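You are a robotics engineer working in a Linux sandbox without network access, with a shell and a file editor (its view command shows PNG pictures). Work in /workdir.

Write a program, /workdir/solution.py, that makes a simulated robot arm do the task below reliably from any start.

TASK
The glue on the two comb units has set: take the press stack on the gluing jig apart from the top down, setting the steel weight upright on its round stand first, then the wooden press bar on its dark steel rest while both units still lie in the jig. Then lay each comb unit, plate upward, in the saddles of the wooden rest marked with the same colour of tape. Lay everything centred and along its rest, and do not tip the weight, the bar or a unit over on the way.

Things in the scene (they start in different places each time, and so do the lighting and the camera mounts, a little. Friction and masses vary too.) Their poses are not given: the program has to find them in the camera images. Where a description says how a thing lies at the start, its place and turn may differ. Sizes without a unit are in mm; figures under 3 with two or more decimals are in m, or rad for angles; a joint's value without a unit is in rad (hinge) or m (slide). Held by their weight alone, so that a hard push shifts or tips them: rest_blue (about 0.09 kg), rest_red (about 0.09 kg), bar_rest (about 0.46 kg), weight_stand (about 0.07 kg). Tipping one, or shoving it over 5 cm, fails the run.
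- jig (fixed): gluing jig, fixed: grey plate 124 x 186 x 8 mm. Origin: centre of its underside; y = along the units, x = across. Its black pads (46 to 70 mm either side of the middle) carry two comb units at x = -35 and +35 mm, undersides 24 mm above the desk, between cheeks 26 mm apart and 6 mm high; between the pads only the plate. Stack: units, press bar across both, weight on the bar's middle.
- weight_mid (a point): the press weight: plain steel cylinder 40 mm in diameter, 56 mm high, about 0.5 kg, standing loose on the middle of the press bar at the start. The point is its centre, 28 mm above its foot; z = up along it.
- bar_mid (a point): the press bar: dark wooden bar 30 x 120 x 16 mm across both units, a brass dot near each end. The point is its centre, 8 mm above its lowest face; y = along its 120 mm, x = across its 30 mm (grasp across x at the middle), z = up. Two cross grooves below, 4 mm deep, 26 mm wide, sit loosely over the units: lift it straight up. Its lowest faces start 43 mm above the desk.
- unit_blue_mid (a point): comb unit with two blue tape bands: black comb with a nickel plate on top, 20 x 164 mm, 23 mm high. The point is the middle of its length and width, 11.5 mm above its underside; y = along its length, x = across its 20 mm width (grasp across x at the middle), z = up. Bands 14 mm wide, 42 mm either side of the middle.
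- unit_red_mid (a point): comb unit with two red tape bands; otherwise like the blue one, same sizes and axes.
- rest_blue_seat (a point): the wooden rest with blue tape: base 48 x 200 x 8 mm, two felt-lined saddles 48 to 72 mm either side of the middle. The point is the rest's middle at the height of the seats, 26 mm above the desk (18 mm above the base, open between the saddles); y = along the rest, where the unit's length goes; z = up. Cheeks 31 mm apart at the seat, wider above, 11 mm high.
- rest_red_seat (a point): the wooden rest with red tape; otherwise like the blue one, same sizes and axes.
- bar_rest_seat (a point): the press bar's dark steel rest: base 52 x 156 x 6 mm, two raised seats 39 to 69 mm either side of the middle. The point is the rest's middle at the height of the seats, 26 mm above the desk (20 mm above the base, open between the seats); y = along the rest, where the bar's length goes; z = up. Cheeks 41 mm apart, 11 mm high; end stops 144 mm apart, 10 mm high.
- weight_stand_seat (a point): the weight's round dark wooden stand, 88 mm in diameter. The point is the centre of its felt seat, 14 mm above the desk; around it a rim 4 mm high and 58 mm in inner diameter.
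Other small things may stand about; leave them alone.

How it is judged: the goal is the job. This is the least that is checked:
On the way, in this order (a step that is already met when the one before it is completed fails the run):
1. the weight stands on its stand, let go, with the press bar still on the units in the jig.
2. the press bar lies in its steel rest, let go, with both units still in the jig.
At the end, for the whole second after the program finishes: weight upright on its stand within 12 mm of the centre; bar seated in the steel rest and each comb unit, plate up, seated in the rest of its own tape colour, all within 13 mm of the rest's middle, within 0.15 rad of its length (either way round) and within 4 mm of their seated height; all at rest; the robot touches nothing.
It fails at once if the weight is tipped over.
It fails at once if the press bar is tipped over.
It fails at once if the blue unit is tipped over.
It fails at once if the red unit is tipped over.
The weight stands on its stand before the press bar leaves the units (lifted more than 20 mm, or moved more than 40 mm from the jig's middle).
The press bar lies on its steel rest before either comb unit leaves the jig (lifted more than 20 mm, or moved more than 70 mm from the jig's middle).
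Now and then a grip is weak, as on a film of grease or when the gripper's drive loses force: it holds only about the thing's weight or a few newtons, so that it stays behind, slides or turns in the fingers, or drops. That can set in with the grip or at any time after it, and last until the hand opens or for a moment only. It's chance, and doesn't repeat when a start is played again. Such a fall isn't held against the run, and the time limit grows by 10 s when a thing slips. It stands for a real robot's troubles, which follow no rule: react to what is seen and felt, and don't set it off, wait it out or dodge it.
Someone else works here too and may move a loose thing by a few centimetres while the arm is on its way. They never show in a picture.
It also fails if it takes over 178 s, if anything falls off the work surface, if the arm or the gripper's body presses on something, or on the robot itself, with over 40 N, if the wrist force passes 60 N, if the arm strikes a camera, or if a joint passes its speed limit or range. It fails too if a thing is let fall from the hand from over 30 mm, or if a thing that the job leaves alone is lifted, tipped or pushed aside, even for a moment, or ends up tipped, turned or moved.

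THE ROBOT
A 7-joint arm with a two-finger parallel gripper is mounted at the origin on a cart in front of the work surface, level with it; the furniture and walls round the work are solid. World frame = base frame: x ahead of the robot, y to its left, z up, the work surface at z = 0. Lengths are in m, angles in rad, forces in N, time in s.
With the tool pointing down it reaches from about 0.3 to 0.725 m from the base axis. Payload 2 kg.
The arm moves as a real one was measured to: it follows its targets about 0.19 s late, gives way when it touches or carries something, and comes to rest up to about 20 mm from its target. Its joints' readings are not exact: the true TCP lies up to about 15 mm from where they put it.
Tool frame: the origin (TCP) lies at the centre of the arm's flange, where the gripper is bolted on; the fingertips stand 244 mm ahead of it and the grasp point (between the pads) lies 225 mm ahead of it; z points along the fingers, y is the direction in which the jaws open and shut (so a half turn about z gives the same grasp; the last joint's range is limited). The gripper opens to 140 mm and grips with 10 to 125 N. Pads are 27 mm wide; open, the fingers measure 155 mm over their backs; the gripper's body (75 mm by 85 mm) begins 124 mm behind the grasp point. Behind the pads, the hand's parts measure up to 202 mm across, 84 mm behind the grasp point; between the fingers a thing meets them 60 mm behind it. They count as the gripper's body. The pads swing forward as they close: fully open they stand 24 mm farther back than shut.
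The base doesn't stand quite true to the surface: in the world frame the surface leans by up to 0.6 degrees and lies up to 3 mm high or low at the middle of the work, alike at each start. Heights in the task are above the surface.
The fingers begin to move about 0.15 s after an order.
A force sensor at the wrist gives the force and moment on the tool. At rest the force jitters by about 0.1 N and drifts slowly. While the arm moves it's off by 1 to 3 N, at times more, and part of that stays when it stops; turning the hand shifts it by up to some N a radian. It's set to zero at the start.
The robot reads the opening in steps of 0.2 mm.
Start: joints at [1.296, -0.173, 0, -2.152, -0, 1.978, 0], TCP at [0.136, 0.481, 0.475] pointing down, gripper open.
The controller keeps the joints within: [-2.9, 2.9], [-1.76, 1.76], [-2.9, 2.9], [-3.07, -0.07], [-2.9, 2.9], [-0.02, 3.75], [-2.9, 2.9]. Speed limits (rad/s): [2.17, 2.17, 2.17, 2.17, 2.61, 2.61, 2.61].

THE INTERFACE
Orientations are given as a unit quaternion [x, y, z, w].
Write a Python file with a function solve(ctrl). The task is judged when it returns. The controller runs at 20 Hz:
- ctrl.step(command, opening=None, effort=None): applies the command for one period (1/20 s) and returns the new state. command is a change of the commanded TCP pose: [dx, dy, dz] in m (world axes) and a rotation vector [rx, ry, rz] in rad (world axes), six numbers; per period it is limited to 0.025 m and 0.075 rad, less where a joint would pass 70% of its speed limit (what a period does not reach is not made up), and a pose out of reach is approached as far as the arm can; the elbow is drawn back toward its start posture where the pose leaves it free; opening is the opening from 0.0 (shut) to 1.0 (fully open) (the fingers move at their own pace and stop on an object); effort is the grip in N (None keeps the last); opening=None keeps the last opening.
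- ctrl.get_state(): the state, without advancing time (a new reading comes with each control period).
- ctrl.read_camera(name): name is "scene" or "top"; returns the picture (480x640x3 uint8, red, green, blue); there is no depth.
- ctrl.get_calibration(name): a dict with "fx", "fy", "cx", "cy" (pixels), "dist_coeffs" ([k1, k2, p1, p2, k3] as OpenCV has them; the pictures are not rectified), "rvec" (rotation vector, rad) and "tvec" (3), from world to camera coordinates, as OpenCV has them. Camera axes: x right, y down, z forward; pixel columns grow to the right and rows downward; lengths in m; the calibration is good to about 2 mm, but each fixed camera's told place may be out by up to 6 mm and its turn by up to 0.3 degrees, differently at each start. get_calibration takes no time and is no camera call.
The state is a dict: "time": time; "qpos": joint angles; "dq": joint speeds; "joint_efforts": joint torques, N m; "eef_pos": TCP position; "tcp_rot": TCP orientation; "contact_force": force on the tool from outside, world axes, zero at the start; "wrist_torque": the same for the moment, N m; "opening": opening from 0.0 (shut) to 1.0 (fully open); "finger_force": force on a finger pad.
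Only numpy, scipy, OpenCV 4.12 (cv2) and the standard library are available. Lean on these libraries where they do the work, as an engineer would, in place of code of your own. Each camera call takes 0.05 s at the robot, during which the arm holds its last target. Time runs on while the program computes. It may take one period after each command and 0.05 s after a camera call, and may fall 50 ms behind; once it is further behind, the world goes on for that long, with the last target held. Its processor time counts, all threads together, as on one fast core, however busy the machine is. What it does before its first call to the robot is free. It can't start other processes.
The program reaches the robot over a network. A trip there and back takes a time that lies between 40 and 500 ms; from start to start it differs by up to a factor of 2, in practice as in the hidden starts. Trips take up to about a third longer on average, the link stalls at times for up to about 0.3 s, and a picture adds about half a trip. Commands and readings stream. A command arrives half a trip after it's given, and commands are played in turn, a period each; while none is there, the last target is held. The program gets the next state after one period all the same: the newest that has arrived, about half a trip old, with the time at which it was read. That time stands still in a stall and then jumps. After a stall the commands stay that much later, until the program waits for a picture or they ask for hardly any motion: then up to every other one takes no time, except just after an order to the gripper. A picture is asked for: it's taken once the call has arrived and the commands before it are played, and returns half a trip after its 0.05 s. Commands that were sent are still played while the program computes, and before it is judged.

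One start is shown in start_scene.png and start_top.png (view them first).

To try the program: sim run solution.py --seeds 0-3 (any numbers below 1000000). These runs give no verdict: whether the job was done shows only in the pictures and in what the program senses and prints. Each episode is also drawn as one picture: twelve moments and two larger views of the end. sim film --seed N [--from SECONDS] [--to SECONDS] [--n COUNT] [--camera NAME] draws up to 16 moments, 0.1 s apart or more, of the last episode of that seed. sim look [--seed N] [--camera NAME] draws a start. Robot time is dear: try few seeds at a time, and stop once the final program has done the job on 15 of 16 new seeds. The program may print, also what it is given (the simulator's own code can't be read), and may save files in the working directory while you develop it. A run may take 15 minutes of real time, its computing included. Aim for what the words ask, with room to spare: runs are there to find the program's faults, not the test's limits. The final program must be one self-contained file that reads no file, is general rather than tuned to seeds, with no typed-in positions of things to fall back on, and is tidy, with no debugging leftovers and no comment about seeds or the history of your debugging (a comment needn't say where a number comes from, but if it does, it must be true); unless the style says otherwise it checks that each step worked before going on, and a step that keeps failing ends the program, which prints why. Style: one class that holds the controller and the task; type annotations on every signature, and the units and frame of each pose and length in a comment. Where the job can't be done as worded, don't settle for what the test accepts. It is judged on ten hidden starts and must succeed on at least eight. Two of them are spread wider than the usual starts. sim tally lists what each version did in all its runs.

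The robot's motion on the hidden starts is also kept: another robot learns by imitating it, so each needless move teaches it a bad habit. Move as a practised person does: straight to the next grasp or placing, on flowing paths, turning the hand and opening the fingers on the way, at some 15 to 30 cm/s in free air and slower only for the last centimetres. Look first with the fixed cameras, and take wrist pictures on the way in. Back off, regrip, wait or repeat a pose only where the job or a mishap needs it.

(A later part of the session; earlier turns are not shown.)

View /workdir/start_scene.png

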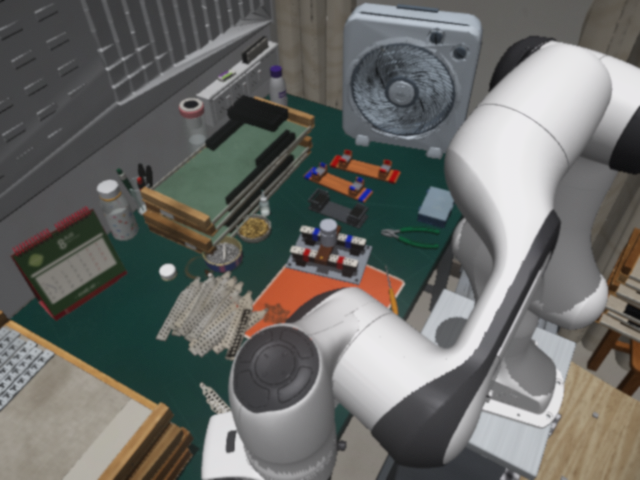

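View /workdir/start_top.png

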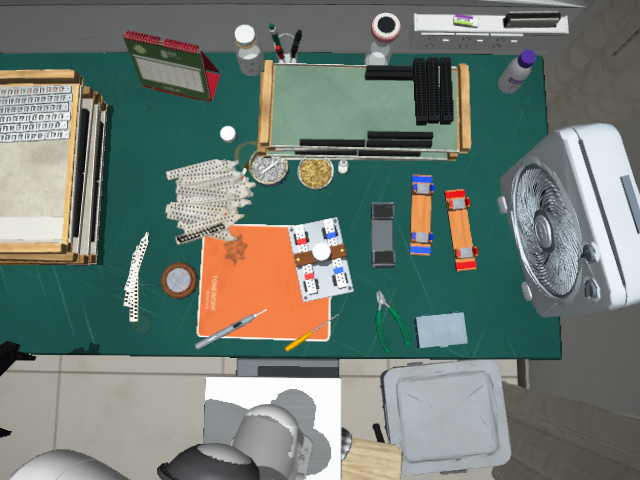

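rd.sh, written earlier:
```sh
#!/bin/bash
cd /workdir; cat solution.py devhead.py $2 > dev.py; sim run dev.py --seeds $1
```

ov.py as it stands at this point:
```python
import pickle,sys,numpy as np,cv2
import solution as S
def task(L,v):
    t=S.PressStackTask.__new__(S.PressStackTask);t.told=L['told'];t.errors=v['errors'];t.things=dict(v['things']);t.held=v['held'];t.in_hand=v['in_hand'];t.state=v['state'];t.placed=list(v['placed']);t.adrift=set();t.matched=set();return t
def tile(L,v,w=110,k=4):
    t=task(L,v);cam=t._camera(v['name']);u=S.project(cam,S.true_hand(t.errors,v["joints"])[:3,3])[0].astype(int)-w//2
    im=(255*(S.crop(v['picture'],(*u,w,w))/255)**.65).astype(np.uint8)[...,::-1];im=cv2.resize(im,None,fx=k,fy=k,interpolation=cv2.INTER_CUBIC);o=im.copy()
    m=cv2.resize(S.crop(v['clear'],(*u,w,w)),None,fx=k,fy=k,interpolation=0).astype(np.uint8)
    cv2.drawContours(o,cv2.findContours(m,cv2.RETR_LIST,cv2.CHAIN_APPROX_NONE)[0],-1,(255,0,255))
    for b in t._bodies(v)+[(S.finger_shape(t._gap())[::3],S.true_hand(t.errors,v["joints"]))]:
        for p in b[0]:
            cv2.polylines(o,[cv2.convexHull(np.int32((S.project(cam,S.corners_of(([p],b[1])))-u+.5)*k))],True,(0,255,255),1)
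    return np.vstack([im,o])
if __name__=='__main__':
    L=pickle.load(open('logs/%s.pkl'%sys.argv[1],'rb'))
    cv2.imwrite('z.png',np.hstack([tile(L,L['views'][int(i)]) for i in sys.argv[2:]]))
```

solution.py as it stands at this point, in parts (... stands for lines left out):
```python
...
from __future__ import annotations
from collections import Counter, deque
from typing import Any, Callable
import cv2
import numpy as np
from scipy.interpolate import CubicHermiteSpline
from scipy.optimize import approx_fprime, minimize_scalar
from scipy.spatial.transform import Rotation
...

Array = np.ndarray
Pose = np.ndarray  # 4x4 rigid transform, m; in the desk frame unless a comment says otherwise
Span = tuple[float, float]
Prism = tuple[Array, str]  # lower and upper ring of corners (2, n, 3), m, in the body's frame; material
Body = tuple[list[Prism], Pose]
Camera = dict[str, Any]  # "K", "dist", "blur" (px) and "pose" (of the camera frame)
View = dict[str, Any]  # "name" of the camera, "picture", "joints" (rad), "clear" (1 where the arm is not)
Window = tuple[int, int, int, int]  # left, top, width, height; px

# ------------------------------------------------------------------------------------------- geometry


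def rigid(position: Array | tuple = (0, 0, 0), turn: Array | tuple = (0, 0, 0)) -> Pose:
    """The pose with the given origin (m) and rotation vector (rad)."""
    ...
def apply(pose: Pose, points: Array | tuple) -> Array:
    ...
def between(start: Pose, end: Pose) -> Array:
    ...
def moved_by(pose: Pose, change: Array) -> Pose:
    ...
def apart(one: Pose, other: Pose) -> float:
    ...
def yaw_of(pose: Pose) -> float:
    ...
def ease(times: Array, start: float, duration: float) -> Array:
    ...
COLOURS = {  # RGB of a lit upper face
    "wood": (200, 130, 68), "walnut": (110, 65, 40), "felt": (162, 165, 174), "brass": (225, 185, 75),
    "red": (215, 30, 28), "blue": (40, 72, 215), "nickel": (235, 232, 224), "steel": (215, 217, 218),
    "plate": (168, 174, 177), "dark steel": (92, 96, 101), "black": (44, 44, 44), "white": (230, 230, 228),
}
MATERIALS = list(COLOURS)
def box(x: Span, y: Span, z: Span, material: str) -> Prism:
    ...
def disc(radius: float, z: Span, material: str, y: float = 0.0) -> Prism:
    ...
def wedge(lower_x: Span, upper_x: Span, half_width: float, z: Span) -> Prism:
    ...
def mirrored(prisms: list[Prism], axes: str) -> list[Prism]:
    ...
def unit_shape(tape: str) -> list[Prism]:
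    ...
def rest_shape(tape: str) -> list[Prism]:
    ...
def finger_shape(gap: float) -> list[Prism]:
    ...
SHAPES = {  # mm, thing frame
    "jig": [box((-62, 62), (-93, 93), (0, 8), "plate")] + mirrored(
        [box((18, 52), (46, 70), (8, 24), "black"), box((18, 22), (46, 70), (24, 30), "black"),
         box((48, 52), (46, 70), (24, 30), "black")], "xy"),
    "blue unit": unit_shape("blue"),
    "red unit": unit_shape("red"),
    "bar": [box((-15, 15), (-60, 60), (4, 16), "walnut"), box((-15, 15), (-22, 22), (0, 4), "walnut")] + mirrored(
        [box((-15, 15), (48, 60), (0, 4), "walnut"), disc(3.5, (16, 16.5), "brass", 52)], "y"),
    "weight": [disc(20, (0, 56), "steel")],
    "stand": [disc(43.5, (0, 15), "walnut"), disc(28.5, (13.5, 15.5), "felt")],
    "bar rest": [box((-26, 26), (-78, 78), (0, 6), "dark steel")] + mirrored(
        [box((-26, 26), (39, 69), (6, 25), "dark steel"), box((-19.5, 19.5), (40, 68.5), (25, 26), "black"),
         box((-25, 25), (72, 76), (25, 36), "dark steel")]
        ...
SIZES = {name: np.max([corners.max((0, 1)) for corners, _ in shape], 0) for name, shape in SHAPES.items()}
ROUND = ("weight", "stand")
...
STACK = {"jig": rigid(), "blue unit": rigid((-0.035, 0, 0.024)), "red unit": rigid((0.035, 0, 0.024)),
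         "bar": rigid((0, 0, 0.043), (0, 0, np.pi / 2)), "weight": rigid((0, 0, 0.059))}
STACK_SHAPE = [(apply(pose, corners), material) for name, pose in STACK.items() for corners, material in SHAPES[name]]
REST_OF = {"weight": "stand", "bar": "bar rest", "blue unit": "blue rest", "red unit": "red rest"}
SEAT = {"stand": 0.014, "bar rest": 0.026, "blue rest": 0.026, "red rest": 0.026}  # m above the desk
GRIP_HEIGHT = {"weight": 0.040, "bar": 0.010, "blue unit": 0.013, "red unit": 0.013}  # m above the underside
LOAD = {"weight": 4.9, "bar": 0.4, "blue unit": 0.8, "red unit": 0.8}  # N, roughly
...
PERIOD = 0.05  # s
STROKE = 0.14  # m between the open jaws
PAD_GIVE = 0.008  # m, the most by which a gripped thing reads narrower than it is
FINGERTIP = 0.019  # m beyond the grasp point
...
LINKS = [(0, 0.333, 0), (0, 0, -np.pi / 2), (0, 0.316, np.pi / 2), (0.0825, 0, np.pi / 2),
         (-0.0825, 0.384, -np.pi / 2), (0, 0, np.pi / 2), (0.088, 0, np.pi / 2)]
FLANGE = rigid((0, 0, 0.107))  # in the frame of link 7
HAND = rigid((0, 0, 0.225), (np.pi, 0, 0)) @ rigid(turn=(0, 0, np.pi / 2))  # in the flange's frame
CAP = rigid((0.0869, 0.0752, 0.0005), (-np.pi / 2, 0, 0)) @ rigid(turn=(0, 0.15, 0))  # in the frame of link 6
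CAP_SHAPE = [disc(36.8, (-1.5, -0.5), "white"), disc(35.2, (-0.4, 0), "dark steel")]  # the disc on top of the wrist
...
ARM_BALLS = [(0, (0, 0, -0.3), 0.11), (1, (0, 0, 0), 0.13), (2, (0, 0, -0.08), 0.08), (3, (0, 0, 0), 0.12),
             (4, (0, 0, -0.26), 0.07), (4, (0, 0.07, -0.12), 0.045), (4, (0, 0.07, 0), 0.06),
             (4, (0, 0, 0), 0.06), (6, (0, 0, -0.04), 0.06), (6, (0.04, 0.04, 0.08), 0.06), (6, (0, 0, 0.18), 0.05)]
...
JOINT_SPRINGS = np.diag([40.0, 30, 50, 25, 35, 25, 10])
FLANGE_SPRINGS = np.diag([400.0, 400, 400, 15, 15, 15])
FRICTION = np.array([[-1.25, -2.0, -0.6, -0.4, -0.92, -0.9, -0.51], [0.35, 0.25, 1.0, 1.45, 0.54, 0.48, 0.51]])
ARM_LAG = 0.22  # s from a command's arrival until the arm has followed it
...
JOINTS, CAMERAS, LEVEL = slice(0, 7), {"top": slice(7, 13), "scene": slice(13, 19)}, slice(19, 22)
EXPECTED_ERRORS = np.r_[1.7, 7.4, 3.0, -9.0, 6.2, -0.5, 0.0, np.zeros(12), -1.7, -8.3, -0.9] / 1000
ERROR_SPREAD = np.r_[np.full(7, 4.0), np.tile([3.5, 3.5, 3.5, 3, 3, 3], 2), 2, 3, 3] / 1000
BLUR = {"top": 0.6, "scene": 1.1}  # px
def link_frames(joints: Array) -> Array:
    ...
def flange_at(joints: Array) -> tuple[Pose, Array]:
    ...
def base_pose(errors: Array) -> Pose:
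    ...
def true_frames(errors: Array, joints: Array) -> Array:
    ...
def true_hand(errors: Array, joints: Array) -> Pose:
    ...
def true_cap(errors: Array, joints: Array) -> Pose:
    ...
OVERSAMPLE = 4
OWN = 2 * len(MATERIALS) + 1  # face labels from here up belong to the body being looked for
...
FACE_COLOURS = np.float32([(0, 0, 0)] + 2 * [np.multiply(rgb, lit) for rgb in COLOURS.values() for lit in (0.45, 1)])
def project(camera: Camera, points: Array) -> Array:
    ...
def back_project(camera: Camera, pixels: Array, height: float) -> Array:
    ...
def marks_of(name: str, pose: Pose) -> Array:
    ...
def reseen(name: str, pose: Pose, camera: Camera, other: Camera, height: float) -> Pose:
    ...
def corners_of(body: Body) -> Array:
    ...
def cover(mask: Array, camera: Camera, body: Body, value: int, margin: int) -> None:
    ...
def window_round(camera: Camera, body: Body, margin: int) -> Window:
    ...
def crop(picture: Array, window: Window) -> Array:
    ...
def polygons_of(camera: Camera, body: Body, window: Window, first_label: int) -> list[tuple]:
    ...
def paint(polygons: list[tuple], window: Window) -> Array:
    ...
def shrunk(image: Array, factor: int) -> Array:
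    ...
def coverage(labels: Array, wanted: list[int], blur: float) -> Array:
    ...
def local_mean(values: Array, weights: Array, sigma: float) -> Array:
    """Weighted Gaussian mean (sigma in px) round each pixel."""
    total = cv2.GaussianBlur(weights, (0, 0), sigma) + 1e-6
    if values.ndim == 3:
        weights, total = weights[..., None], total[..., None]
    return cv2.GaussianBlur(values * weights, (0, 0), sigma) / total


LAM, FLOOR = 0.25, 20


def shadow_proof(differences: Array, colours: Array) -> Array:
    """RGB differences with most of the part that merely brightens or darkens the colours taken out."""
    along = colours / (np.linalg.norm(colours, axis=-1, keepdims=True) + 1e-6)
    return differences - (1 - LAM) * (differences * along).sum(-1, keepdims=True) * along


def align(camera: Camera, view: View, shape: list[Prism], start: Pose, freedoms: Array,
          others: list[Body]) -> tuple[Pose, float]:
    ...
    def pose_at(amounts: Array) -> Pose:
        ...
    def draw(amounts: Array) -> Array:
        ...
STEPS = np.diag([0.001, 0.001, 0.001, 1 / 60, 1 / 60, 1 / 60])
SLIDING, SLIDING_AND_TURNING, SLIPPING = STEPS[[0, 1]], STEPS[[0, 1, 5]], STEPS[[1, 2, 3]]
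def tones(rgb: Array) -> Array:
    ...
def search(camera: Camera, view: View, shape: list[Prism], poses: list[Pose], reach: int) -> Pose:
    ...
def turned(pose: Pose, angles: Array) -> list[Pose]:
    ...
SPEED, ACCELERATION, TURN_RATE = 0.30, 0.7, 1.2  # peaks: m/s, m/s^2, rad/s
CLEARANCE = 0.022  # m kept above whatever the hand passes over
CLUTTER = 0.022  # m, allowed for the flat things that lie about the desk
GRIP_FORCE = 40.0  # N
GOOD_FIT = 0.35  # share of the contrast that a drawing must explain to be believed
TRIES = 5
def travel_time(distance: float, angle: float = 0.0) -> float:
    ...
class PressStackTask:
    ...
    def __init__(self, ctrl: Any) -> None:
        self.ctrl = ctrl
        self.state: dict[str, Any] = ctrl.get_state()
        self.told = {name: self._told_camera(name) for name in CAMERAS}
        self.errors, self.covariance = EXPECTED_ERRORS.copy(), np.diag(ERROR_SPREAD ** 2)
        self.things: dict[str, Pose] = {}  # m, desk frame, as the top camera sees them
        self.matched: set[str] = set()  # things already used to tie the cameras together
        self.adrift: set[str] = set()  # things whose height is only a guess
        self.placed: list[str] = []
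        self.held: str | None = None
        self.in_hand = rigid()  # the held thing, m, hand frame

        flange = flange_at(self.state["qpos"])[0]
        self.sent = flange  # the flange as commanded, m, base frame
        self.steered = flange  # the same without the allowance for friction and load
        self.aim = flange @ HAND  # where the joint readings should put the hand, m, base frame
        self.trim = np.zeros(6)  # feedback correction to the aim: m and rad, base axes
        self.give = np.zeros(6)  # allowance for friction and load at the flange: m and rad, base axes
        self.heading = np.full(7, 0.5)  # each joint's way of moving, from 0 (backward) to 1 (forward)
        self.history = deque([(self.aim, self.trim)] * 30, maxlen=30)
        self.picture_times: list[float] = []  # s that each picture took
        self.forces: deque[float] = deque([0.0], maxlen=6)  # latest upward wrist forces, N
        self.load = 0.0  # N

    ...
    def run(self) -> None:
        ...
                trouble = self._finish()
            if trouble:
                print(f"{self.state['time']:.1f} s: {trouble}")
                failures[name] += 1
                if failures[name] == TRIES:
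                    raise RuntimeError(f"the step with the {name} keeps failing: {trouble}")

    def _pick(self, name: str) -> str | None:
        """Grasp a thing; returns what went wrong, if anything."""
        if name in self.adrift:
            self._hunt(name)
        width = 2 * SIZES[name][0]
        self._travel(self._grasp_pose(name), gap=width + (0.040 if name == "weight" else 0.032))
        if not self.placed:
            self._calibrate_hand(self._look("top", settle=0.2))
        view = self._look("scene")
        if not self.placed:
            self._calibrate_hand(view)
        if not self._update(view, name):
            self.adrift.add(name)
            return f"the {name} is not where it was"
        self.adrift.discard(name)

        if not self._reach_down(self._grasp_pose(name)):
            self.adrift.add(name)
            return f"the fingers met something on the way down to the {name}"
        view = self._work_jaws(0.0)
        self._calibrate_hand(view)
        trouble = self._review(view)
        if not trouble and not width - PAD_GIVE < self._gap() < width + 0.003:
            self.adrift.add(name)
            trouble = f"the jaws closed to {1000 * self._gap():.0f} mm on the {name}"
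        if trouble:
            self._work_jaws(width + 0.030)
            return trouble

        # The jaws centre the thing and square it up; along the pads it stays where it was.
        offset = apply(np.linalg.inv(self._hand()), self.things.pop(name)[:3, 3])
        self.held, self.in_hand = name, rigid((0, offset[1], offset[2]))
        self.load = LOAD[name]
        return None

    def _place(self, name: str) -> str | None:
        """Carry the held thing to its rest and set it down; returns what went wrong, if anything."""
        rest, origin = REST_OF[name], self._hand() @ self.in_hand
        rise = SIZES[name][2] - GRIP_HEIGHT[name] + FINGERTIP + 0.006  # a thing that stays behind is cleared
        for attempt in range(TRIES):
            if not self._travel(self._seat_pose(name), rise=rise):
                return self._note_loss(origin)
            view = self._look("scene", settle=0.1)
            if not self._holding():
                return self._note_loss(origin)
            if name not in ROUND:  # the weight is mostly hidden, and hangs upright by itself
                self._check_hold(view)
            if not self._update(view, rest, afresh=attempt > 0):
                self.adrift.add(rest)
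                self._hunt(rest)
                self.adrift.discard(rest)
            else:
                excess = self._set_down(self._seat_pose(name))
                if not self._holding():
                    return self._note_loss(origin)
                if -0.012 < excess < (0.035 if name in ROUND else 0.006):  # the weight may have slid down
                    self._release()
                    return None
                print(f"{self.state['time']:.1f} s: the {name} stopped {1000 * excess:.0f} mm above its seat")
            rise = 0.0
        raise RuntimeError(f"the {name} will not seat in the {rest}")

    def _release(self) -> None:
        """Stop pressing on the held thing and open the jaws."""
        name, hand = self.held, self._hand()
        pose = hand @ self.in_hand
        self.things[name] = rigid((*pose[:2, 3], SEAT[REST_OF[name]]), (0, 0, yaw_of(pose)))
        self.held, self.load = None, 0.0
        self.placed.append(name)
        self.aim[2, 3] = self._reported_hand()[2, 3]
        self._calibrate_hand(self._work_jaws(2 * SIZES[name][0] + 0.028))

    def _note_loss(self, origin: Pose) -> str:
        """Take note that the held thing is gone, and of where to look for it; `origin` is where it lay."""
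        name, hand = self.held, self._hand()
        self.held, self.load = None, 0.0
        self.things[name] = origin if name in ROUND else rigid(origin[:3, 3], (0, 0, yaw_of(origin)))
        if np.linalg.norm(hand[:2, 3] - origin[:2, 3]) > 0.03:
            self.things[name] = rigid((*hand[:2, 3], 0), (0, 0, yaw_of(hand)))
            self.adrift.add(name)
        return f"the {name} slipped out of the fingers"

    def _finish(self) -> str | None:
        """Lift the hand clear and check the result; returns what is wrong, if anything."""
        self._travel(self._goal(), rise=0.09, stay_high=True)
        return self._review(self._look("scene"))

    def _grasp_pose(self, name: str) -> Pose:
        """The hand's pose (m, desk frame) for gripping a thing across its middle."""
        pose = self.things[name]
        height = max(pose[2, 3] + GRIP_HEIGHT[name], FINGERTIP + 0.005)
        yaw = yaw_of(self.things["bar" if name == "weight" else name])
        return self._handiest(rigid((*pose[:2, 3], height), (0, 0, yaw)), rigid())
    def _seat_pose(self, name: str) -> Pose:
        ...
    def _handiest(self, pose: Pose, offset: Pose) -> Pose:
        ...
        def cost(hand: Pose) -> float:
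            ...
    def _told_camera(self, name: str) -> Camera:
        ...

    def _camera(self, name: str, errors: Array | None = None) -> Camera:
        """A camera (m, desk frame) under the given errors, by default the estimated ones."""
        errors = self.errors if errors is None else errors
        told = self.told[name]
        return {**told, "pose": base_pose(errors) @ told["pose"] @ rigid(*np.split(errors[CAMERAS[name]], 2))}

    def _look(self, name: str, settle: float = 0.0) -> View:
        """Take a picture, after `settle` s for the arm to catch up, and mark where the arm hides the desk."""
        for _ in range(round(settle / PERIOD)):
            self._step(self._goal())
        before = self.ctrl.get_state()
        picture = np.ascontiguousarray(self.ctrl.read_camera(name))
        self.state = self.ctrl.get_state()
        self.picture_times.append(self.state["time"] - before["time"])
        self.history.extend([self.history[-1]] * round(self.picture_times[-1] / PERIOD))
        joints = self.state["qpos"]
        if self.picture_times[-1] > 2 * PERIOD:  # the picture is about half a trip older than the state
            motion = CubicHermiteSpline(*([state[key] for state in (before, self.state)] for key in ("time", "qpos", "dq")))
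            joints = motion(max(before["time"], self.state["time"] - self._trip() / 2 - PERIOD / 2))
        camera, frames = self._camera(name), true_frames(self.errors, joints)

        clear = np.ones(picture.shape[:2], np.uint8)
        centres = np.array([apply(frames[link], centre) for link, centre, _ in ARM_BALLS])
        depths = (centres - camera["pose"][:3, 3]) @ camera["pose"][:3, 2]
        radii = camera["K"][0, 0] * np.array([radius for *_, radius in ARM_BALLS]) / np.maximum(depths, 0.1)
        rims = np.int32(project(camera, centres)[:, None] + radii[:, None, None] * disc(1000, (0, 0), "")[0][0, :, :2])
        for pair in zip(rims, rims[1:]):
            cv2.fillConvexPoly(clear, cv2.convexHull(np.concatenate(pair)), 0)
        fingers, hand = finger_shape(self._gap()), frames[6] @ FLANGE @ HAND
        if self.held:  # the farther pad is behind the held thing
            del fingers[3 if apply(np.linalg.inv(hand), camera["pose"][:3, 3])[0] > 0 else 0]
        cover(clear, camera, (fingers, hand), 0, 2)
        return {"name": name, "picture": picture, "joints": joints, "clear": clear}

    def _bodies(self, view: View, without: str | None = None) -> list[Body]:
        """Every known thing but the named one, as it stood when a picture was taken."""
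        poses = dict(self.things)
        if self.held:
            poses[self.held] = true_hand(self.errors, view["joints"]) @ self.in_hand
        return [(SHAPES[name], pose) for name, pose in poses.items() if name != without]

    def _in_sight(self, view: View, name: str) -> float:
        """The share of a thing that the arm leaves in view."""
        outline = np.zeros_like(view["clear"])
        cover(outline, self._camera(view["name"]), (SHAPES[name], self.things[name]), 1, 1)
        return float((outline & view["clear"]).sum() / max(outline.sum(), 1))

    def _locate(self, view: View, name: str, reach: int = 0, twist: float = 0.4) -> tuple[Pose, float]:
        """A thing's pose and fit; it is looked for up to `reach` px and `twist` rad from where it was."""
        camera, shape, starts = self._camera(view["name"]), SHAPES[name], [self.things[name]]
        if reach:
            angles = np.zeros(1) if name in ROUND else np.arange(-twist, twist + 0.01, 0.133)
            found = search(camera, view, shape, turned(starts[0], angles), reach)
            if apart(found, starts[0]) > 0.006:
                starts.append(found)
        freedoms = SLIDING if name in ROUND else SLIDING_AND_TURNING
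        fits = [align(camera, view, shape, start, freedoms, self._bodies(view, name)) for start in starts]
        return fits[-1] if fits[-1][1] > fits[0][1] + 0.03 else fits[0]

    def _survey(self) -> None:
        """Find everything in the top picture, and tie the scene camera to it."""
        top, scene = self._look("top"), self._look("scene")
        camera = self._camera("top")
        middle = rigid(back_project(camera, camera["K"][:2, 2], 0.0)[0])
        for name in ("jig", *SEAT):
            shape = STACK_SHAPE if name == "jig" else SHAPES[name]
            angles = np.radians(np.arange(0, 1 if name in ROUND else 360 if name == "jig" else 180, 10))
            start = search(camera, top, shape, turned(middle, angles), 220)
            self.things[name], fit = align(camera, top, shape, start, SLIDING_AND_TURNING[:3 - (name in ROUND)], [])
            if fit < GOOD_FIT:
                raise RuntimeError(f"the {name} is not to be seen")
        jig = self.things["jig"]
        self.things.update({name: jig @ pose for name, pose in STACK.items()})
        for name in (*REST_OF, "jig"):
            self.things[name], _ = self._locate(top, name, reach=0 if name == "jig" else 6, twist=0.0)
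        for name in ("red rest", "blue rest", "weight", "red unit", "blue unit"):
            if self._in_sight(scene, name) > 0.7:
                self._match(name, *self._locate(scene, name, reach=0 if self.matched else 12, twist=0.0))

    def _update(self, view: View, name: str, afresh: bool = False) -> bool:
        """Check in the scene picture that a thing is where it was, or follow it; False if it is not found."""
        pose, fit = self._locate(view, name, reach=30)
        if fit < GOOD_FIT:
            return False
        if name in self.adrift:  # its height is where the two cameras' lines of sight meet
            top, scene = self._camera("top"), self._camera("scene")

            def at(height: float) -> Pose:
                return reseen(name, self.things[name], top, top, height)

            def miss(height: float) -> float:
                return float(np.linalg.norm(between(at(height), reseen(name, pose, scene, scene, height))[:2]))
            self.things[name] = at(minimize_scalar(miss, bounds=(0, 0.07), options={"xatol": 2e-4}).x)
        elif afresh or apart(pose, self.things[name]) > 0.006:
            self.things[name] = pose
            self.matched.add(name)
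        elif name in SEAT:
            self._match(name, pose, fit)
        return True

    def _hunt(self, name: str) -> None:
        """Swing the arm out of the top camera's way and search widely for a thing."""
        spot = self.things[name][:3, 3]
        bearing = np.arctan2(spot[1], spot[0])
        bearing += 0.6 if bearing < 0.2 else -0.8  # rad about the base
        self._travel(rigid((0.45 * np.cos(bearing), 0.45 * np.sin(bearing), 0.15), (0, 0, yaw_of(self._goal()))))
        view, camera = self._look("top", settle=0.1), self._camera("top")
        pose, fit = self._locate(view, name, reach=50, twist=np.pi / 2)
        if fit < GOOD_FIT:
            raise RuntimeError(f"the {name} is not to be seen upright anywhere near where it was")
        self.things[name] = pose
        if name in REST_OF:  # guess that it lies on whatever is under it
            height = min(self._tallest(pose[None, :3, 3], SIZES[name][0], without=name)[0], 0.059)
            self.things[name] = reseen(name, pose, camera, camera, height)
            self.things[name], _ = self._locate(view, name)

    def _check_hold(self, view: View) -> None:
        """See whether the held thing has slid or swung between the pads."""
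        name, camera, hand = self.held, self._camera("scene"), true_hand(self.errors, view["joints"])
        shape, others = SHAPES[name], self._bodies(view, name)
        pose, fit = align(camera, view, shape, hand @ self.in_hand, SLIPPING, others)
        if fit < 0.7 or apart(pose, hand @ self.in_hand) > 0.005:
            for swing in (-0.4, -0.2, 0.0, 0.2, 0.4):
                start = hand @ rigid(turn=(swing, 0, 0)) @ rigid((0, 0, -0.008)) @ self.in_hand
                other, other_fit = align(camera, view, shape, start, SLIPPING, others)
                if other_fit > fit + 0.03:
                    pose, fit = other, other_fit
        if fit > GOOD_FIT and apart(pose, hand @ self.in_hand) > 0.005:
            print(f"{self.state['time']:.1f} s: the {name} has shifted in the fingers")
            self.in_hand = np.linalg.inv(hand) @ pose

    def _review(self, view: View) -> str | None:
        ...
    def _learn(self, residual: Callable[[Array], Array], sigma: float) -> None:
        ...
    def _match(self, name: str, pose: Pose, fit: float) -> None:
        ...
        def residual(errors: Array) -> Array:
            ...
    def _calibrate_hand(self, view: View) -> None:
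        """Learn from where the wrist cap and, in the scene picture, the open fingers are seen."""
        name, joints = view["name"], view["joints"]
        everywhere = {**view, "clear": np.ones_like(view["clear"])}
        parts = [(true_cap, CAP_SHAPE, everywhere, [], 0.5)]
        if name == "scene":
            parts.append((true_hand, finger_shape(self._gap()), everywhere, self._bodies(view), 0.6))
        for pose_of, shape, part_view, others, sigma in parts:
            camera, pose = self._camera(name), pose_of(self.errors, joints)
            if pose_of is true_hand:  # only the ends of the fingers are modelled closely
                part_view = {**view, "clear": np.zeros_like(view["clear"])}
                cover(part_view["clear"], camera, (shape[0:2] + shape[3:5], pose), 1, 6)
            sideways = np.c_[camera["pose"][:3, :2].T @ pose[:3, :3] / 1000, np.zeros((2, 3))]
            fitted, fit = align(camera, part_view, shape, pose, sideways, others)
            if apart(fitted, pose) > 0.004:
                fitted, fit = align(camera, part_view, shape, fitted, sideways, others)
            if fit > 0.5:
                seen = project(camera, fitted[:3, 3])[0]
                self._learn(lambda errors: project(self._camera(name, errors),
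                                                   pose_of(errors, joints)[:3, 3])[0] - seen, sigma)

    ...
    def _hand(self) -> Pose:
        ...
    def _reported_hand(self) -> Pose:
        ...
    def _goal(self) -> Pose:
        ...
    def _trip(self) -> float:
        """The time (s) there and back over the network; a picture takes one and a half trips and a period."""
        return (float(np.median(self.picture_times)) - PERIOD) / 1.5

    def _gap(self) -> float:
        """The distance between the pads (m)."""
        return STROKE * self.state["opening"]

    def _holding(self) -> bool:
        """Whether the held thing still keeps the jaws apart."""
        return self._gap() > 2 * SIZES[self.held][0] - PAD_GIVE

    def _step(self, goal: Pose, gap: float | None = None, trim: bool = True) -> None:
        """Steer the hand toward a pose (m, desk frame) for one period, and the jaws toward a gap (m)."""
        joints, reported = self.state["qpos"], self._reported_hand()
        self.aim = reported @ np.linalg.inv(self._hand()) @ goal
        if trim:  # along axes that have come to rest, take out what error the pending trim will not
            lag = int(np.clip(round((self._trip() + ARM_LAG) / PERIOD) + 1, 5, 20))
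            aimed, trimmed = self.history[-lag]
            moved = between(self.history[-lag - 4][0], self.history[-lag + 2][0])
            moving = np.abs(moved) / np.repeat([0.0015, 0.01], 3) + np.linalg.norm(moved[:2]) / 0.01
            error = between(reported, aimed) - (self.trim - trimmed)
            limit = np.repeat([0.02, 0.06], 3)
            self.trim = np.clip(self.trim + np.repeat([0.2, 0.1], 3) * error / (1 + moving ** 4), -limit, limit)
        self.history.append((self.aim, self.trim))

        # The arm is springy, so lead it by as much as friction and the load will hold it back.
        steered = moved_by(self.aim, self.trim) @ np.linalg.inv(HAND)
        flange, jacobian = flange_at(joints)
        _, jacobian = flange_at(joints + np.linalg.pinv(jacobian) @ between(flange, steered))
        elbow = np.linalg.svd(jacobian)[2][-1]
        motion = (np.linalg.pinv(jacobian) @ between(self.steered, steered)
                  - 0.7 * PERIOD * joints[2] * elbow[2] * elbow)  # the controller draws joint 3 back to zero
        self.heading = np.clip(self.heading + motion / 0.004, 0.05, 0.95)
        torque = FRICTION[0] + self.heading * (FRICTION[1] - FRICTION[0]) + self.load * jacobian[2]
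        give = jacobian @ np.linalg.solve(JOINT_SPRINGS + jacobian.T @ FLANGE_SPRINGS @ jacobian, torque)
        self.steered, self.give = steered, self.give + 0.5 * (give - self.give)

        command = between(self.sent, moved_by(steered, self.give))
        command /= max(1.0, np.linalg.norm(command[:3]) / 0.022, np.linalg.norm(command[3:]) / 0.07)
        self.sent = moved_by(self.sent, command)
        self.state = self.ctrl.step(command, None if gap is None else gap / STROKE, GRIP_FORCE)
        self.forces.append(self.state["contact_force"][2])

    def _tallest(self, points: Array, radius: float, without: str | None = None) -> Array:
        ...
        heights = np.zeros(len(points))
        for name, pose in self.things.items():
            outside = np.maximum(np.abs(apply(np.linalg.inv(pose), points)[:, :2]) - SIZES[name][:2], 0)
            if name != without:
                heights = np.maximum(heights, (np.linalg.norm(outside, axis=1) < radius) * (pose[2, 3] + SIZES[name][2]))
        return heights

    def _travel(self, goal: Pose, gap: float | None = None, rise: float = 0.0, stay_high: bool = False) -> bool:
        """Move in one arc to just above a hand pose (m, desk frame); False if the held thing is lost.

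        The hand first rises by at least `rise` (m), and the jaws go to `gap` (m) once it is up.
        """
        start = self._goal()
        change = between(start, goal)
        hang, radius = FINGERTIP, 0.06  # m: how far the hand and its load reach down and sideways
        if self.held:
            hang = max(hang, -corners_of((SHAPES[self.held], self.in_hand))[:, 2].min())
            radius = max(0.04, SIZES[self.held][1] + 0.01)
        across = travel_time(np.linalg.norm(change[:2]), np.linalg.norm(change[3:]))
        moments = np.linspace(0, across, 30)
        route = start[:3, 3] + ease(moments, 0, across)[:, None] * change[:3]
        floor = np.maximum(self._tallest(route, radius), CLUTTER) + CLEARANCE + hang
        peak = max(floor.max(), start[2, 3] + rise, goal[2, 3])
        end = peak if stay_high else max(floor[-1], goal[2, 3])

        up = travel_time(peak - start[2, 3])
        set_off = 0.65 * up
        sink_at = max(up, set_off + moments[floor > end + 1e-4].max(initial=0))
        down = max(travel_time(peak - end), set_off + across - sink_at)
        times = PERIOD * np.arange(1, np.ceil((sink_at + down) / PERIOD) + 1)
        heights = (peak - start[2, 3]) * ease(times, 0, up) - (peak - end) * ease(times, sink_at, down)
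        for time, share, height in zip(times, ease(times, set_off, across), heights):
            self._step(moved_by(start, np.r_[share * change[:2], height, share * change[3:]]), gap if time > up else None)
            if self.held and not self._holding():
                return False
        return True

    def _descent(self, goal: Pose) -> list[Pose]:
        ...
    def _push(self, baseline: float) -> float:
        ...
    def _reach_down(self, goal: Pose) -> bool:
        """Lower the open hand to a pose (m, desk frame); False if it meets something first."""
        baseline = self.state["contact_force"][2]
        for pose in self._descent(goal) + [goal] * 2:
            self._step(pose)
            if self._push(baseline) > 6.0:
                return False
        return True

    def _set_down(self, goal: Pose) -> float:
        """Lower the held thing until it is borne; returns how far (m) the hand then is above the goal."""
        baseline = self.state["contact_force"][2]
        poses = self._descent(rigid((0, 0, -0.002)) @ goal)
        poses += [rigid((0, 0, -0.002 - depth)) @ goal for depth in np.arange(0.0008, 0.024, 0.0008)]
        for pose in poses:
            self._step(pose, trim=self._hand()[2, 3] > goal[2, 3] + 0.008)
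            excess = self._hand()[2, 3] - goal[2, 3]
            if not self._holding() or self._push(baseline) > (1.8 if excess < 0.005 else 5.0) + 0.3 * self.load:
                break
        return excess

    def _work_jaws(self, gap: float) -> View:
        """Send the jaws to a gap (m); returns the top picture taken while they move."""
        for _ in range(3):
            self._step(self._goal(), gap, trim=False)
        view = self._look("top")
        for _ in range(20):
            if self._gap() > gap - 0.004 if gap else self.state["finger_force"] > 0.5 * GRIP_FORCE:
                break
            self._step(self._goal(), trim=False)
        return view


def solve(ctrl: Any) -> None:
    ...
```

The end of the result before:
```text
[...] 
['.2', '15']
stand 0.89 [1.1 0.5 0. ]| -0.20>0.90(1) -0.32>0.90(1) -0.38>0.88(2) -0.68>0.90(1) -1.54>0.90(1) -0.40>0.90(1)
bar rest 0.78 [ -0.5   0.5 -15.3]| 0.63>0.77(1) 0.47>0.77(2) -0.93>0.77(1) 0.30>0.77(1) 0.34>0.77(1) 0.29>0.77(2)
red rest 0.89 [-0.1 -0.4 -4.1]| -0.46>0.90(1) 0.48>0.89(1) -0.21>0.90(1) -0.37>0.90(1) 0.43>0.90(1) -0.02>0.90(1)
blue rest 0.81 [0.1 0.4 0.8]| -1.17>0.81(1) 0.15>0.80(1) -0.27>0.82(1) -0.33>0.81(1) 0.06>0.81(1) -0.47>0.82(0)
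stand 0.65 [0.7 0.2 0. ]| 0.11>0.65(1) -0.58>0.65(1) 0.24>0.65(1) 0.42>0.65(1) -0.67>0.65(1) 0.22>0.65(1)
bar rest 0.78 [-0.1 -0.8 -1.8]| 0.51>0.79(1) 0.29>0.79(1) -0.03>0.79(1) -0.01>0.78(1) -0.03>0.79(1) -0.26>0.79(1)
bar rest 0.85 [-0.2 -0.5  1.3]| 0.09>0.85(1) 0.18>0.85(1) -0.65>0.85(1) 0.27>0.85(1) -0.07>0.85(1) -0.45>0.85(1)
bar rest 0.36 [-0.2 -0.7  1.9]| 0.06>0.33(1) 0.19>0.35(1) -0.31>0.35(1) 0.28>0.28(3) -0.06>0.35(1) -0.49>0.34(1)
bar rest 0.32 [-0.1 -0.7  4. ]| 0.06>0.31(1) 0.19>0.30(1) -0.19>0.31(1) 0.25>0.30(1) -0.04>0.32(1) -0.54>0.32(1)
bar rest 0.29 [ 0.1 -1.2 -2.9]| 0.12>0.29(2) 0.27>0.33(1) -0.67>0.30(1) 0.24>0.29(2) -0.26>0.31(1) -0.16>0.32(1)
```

```bash
cd /workdir; python3 - <<'E'
s=open('solution.py').read()
def rep(a,b,n=1):
    global s
    assert s.count(a)>=1,a
    s=s.replace(a,b)
def block(a,b,new):
    global s
    i=s.index(a);j=s.index(b,i);s=s[:i]+new+s[j:]
rep("LAM, FLOOR = 0.25, 20\n\n\n","");rep("(1 - LAM)","0.83");rep("+ FLOOR)","+ 15)")
block('    def _bodies(','    def _in_sight','''    def _bodies(self, without: str | None = None) -> list[Body]:
        """Every thing that is not in the hand, but for the named one."""
        return [(SHAPES[name], pose) for name, pose in self.things.items() if name != without]

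''')
rep("self._bodies(view, name)","self._bodies(name)");rep("self._bodies(view)","self._bodies()")
block('        fingers, hand = finger_shape(self._gap()), frames','    def _bodies','''        fingers, hand = finger_shape(self._gap()), frames[6] @ FLANGE @ HAND
        cover(clear, camera, (fingers, hand), 0, 2)
        view = {"name": name, "picture": picture, "joints": joints, "clear": clear, "clear of hand": clear.copy()}
        if self.held:
            cover(clear, camera, (SHAPES[self.held], hand @ self.in_hand), 0, 3)
        return view

''')
rep('''View = dict[str, Any]  # "name" of the camera, "picture", "joints" (rad), "clear" (1 where the arm is not)
''','''# A "picture", the camera's "name", the "joints" (rad) at the time, and masks that are 1 where neither the arm
# nor its load is in the way ("clear") and where the arm alone is not ("clear of hand").
View = dict[str, Any]
''')
rep('''        shape, others = SHAPES[name], self._bodies(name)
        pose, fit = align(camera, view, shape, hand @''','''        shape, others, view = SHAPES[name], self._bodies(), {**view, "clear": view["clear of hand"]}
        pose, fit = align(camera, view, shape, hand @''')
rep("if fit < 0.7 or apart(pose, hand @ self.in_hand) > 0.005:","if fit < 0.6 or apart(pose, hand @ self.in_hand) > 0.007:")
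rep("if fit > GOOD_FIT and apart(pose, hand @ self.in_hand) > 0.005:","if fit > 0.6 and apart(pose, hand @ self.in_hand) > 0.007:")
block('    def _pick(','    def _finish','''    def _pick(self, name: str) -> str | None:
        """Grasp a thing; returns what went wrong, if anything."""
        if name in self.adrift:
            self._hunt(name)
        width = 2 * SIZES[name][0]
        self._travel(self._grasp_pose(name), gap=width + (0.040 if name == "weight" else 0.030))
        if not self.hand_seen:
            self._calibrate_hand(self._look("top"))
        view = self._look("scene")
        if not self.hand_seen:
            self._calibrate_hand(view)
            self.hand_seen = True
        if not self._update(view, name):
            self.adrift.add(name)
            return f"the {name} is not where it was"

        if not self._reach_down(self._grasp_pose(name)):
            self.adrift.add(name)
            return f"the fingers met something on the way down to the {name}"
        view = self._work_jaws(0.0)
        trouble = self._review(view)
        if not trouble and not width - PAD_GIVE < self._gap() < width + 0.003:
            self.adrift.add(name)
            trouble = f"the jaws closed to {1000 * self._gap():.0f} mm on the {name}"
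        if trouble:
            self._work_jaws(width + 0.030)
            return trouble

        # The jaws centre the thing and square it up; along the pads it stays where it was.
        offset = apply(np.linalg.inv(self._hand()), self.things.pop(name)[:3, 3])
        self.held, self.in_hand = name, rigid((0, offset[1], offset[2]))
        return None

    def _place(self, name: str) -> str | None:
        """Carry the held thing to its rest and set it down; returns what went wrong, if anything."""
        rest, grasp = REST_OF[name], self._hand()
        rise = SIZES[name][2] - GRIP_HEIGHT[name] + FINGERTIP + 0.006  # m, enough to clear it should it stay behind
        hunted = False
        for attempt in range(TRIES):
            if not self._travel(self._seat_pose(name), rise=0.0 if attempt else rise, wary=not attempt):
                return self._give_up_grip(grasp)
            view = self._look("scene")
            if not self._holding():
                return self._give_up_grip(grasp)
            if name not in ROUND:  # the weight is mostly hidden, and hangs upright by itself
                self._check_hold(view)
            if not self._update(view, rest) and not hunted:
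                self._hunt(rest)
                hunted = True
                continue
            excess = self._set_down(self._seat_pose(name))
            if not self._holding():
                return self._give_up_grip(grasp)
            if excess < (0.035 if name in ROUND else 0.006):  # the weight may have slid down between the pads
                self._let_go(SEAT[rest])
                self.placed.append(name)
                return None
            print(f"{self.state['time']:.1f} s: the {name} stopped {1000 * excess:.0f} mm above its seat")
            self.nudged.add(rest)
        self._travel(grasp)
        self._set_down(grasp)
        self._let_go((grasp @ self.in_hand)[2, 3])
        raise RuntimeError(f"the {name} will not seat in the {rest}")

    def _let_go(self, height: float) -> None:
        """Stop pressing on the held thing, which lies at the given height (m), and open the jaws."""
        name, pose = self.held, self._hand() @ self.in_hand
        self.things[name], self.held = rigid((*pose[:2, 3], height), (0, 0, yaw_of(pose))), None
        self.aim[2, 3] = self._reported_hand()[2, 3]
        self._work_jaws(2 * SIZES[name][0] + 0.030)

    def _give_up_grip(self, grasp: Pose) -> str:
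        """Deal with a grip, taken at `grasp` (m, desk frame), that is weak or lost; returns what happened."""
        name, origin = self.held, grasp @ self.in_hand
        self.slipped.add(name)
        if self._holding():
            self._reach_down(grasp)
        if self._holding():
            self._let_go(origin[2, 3])
            return f"the grip on the {name} is weak"
        hand, self.held = self._hand(), None
        self.things[name] = rigid(origin[:3, 3], (0, 0, yaw_of(origin)))
        if np.linalg.norm(hand[:2, 3] - grasp[:2, 3]) > 0.04:
            self.things[name] = rigid((*hand[:2, 3], 0.02), (0, 0, yaw_of(hand)))
            self.adrift.add(name)
        return f"the {name} slipped out of the fingers"

''')
rep('''        self.placed: list[str] = []
''','''        self.slipped: set[str] = set()  # things that may have fallen, unless they are seen where they were
        self.nudged: set[str] = set()  # rests that may have been pushed a little
        self.hand_seen = False
        self.placed: list[str] = []
''')
rep("        self.load = 0.0  # N\n","")
rep("self.load * jacobian[2]","LOAD.get(self.held, 0.0) * jacobian[2]")
rep("0.3 * self.load","0.3 * LOAD[self.held]")
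rep(", afresh: bool = False) -> bool:",") -> bool:")
rep('''        if fit < GOOD_FIT:
            return False
        if name in self.adrift:''','''        shift = apart(pose, self.things[name])
        if fit < GOOD_FIT or (name in self.slipped - self.adrift and shift > 0.008):
            return False
        if name in self.adrift:''')
rep('''        elif afresh or apart(pose, self.things[name]) > 0.006:''','''        elif shift > 0.006 or name in self.nudged | self.slipped:''')
rep('''            self._match(name, pose, fit)
        return True''','''            self._match(name, pose, fit)
        for doubts in (self.adrift, self.slipped, self.nudged):
            doubts.discard(name)
        return True''')
rep('''    def _travel(self, goal: Pose, gap: float | None = None, rise: float = 0.0, stay_high: bool = False) -> bool:''','''    def _travel(self, goal: Pose, gap: float | None = None, rise: float = 0.0, wary: bool = False) -> bool:''')
rep('''goes to''' if 0 else '''        The hand first rises by at least `rise` (m), and the jaws go to `gap` (m) once it is up.
''','''        The hand first rises by at least `rise` (m), and the jaws go to `gap` (m) once it is up. If `wary`,
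        a weak grip also ends the move, as long as the hand is still over the place it started from.
''')
rep("end = peak if stay_high else max(floor[-1], goal[2, 3])","end = max(floor[-1], goal[2, 3])")
rep("self._travel(self._goal(), rise=0.09, stay_high=True)","self._travel(rigid((0, 0, 0.09)) @ self._goal())")
rep('''            if self.held and not self._holding():
                return False
        return True

    def _descent''','''            weak = wary and time < set_off and self.state["finger_force"] < 0.25 * GRIP_FORCE
            if self.held and (weak or not self._holding()):
                return False
        return True

    def _descent''')
rep('''a weak grip also ends the move, as long as the hand is still over the place it started from.''','''a weak grip also ends the move, as long as the hand is still only rising.''')
rep('''            if self._push(baseline) > 6.0:''','''            if self._push(baseline) > 6.0 + LOAD.get(self.held, 0.0) or (self.held and not self._holding()):''')
rep('''"""Lower the open hand to a pose (m, desk frame); False if it meets something first."""''','''"""Lower the hand to a pose (m, desk frame); False if it meets something or loses its load first."""''')
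rep("np.arange(0.0008, 0.024, 0.0008)","np.arange(0.0008, 0.014, 0.0008)")
rep('''        view = self._look("top")
        for _ in range(20):
            if self._gap() > gap - 0.004 if gap else self.state["finger_force"] > 0.5 * GRIP_FORCE:
                break
            self._step(self._goal(), trim=False)
''','''        view = self._look("top")
        for _ in range(8):
            if self._gap() > gap - 0.004 if gap else self.state["finger_force"] > 0.5 * GRIP_FORCE:
                break
            self._step(self._goal(), trim=False)
        self._calibrate_hand(view)
''')
block('    def _look(','        before = self.ctrl','''    def _look(self, name: str) -> View:
        """Take a picture and mark where the arm hides the desk."""
''')
rep('self._look("top", settle=0.1)','self._look("top")')
open('solution.py','w').write(s)
E
sed -i 's/t._bodies(v)/t._bodies()+([(S.SHAPES[t.held],S.true_hand(t.errors,v["joints"])@t.in_hand)] if t.held else [])/' ov.py; rm logs/*
./rd.sh 1-6; grep -hE "hold fit|set_down" logs/*.txt
```

```text
seed 1: ran (43.49 s, 2.02 s of it while the program computed)
  peaks (forces smoothed over 0.04 s; joint_speed as a share of its limit): {'wrist_N': 7.54, 'joint_speed': 0.34}
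  printed:
    Done: the weight, the bar and both units are on their rests.
    log 94218
seed 2: ran (43.28 s, 2.23 s of it while the program computed)
  peaks (forces smoothed over 0.04 s; joint_speed as a share of its limit): {'wrist_N': 6.27, 'joint_speed': 0.33}; upsets: ['weight_stand was moved 19 mm at 9.3 s']
  printed:
    19.2 s: the bar has shifted in the fingers
    38.1 s: the red unit has shifted in the fingers
    Done: the weight, the bar and both units are on their rests.
    log 83607
seed 3: ran (42.06 s, 1.84 s of it while the program computed)
  peaks (forces smoothed over 0.04 s; joint_speed as a share of its limit): {'wrist_N': 7.59, 'joint_speed': 0.37}; upsets: ['weight_stand was moved 25 mm at 2.9 s']
  printed:
    Done: the weight, the bar and both units are on their rests.
    log 91970
seed 4: ran (43.65 s, 1.93 s of it while the program computed)
  peaks (forces smoothed over 0.04 s; joint_speed as a share of its limit): {'wrist_N': 8.35, 'joint_speed': 0.35}
  printed:
    19.9 s: the bar has shifted in the fingers
    Done: the weight, the bar and both units are on their rests.
    log 92118
seed 5: ran (50.58 s, 2.33 s of it while the program computed)
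  peaks (forces smoothed over 0.04 s; joint_speed as a share of its limit): {'wrist_N': 8.59, 'joint_speed': 0.33}
  printed:
    20.0 s: the bar has shifted in the fingers
    38.8 s: the grip on the blue unit is weak
    Done: the weight, the bar and both units are on their rests.
    log 91855
seed 6: ran (43.63 s, 2.06 s of it while the program computed)
  peaks (forces smoothed over 0.04 s; joint_speed as a share of its limit): {'wrist_N': 7.12, 'joint_speed': 0.34}
  printed:
    19.4 s: the bar has shifted in the fingers
    Done: the weight, the bar and both units are on their rests.
    log 17662
seed 1 drawn, picture: /workdir/pics/film_26_1.png
seed 2 drawn, picture: /workdir/pics/film_26_2.png
seed 3 drawn, picture: /workdir/pics/film_26_3.png
seed 4 drawn, picture: /workdir/pics/film_26_4.png
seed 5 drawn, picture: /workdir/pics/film_26_5.png
seed 6 drawn, picture: /workdir/pics/film_26_6.png
6 run
 11.5 set_down weight err [ 0.7 -0.1 -2.2  0.9 -1.  -1.3]
 19.4    hold fit 0.28 [-2.1  4.5 -3.3  1.  -6.  25.6]
 19.4    hold fit 0.67 [ -1.5   4.5  -5.1   3.1 -54.4  25.9]
 19.4    hold fit 0.27 [-2.   4.5 -3.2  0.9 -4.5 25.6]
 19.4    hold fit 0.27 [-2.1  4.5 -3.2  0.9 -4.  25.6]
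 19.4    hold fit 0.48 [-2.3  4.5 -2.9  0.8 -2.5 25.6]
 19.4    hold fit 0.40 [-2.4  4.5 -7.3 -2.8 79.3 25.2]
 21.7 set_down bar err [ 2.7 -2.3 -2.7 -1.2 -5.4 -0.6]
 29.2    hold fit 0.94 [0.7 7.4 2.5 1.2 2.8 2.2]
 30.8 set_down red unit err [ 0.   0.3  2.1  3.5 -1.2  2. ]
 38.5    hold fit 0.92 [-2.   9.5  1.4  0.4  7.1 -0.4]
 40.1 set_down blue unit err [0.2 0.5 0.8 1.1 0.5 0.4]
 11.9 set_down weight err [ 1.2 -0.4 -1.8 -1.  -1.5 -2.7]
 19.2    hold fit 0.93 [-3.2  2.9 -3.8 -4.  35.7 24.3]
 19.2    hold fit 0.83 [ -1.    3.1 -10.    6.6 -50.3  24.9]
 19.2    hold fit 0.94 [-3.2  2.9 -3.8 -4.2 36.8 24.3]
 19.2    hold fit 0.85 [-2.8  2.9 -5.2 -2.6 24.1 24.4]
 19.2    hold fit 0.84 [-2.   3.  -7.2  0.9 -4.3 24.6]
 19.2    hold fit 0.91 [-3.3  2.9 -4.9 -5.3 46.4 24.2]
 21.2 set_down bar err [-1.2  0.4 -3.8  0.7  0.2  0.1]
 28.0    hold fit 0.92 [ -0.8  10.2  -3.2   0.1  -1.2 -11.6]
 29.7 set_down blue unit err [ 0.4  0.6  1.5  2.6 -0.3 -4.2]
 38.1    hold fit 0.91 [ 2.   2.2 -3.6 -0.5  6.3 -2.7]
 38.1    hold fit 0.57 [   9.2    2.5  -11.     8.2 -216.5   -3.3]
 38.1    hold fit 0.89 [ 1.4  2.2 -3.6 -0.9 18.  -2.6]
 38.1    hold fit 0.90 [ 2.   2.2 -3.3 -0.7 11.1 -2.7]
 38.1    hold fit 0.90 [ 2.   2.2 -3.5 -0.4  5.  -2.7]
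 38.1    hold fit 0.50 [ -0.3   2.1  -8.   -4.9 118.5  -2.3]
 39.9 set_down red unit err [-0.1  0.8 -1.6  3.7  0.2  2. ]
 12.2 set_down weight err [ 0.4 -0.4 -1.4  2.1 -0.9 -1.7]
 20.0    hold fit 0.41 [-3.5  7.  -3.9  1.7  3.  33.9]
 20.0    hold fit 0.66 [ -2.6   7.   -8.8  -6.6 -90.4  34.2]
 20.0    hold fit 0.70 [ -2.3   6.9  -7.9  -5.4 -76.2  34.1]
 20.0    hold fit 0.66 [ -2.5   7.   -6.9  -1.4 -31.5  34. ]
 20.0    hold fit 0.51 [-2.9  7.  -5.1  0.8 -6.3 33.9]
 20.0    hold fit 0.19 [ -9.5   7.5  -3.1  22.  231.5  33. ]
 22.1 set_down bar err [ 0.9 -1.  -5.1  1.6 -4.3 -0.2]
 29.6    hold fit 0.79 [ -2.    6.6  -1.5  -0.9   2.  -10. ]
 31.3 set_down red unit err [0.3 1.5 0.3 2.  0.8 0.9]
 45.0    hold fit 0.94 [0.2 9.5 1.8 1.3 6.4 1.7]
 46.7 set_down blue unit err [-0.2 -0.1  1.9  2.2  0.5  3.4]
 11.4 set_down weight err [ 1.5 -1.2 -1.4  1.1 -1.7 -1.5]
 19.2    hold fit 0.73 [-0.3  2.6 -2.7  0.4  6.3 30.8]
 20.9 set_down bar err [ 0.4 -0.3  0.6 -1.2 -1.6 -1.9]
 27.3    hold fit 0.76 [-0.4  8.  -1.9  0.4 -2.7  2.4]
 29.1 set_down blue unit err [ 0.1 -0.1  0.8 -0.8  0.7  1.4]
 36.7    hold fit 0.94 [ 0.3  7.9 -1.1  0.5  3.6 -0.3]
 38.5 set_down red unit err [ 0.3 -0.2  1.7  3.1 -0.8  0.7]
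 11.9 set_down weight err [ 0.6  0.3 -1.1  1.9 -2.  -0.4]
 19.9    hold fit 0.92 [-3.8  3.7 -5.2 -1.  19.9 14.4]
 19.9    hold fit 0.65 [ -3.1   3.8  -6.6   0.8 -17.9  14.6]
 19.9    hold fit 0.92 [-3.9  3.7 -5.1 -0.8 15.8 14.5]
 19.9    hold fit 0.92 [-3.9  3.7 -5.3 -0.9 19.2 14.4]
 19.9    hold fit 0.92 [-3.8  3.7 -5.2 -0.9 18.9 14.4]
 19.9    hold fit 0.86 [-4.3  3.7 -6.4 -1.7 34.7 14.4]
 21.8 set_down bar err [-0.   0.4 -3.7  1.1  0.4 -0.4]
 29.1    hold fit 0.93 [-1.8  6.8  1.   0.6  4.6 -7. ]
 30.7 set_down blue unit err [0.5 2.2 0.4 1.5 1.2 1.9]
 38.2    hold fit 0.96 [  4.7  11.2  -1.2   0.2   2.2 -10.4]
 39.9 set_down red unit err [ 0.1  0.3  1.8  2.5  0.9 -1.9]
 12.0 set_down weight err [ 0.3 -0.2 -1.9 -0.4 -1.9 -0.3]
 19.9    hold fit 0.49 [-3.7  7.9 -5.8  2.7 20.5 32.1]
 19.9    hold fit 0.48 [-3.5  7.9 -7.2  4.5 45.8 32. ]
 19.9    hold fit 0.50 [-3.8  7.9 -5.9  2.8 21.7 32.1]
 19.9    hold fit 0.49 [-3.7  7.9 -6.   2.9 23.3 32.1]
 19.9    hold fit 0.50 [-3.8  7.9 -6.   2.9 24.  32.1]
 19.9    hold fit 0.33 [-4.5  8.  -7.7  5.6 61.7 32. ]
 21.6 set_down bar err [ 0.1 -0.6  2.3  0.3 -2.3 -0.4]
 28.9    hold fit 0.79 [-3.7 12.1  0.9  1.1  7.9  5.9]
 30.8 set_down blue unit err [0.2 0.5 1.5 0.6 0.  1.1]
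 37.9    hold fit 0.75 [-2.7  6.7 -1.6  1.  11.1  4.4]
 39.7 set_down red unit err [0.3 0.8 0.9 1.1 0.3 0.2]
```

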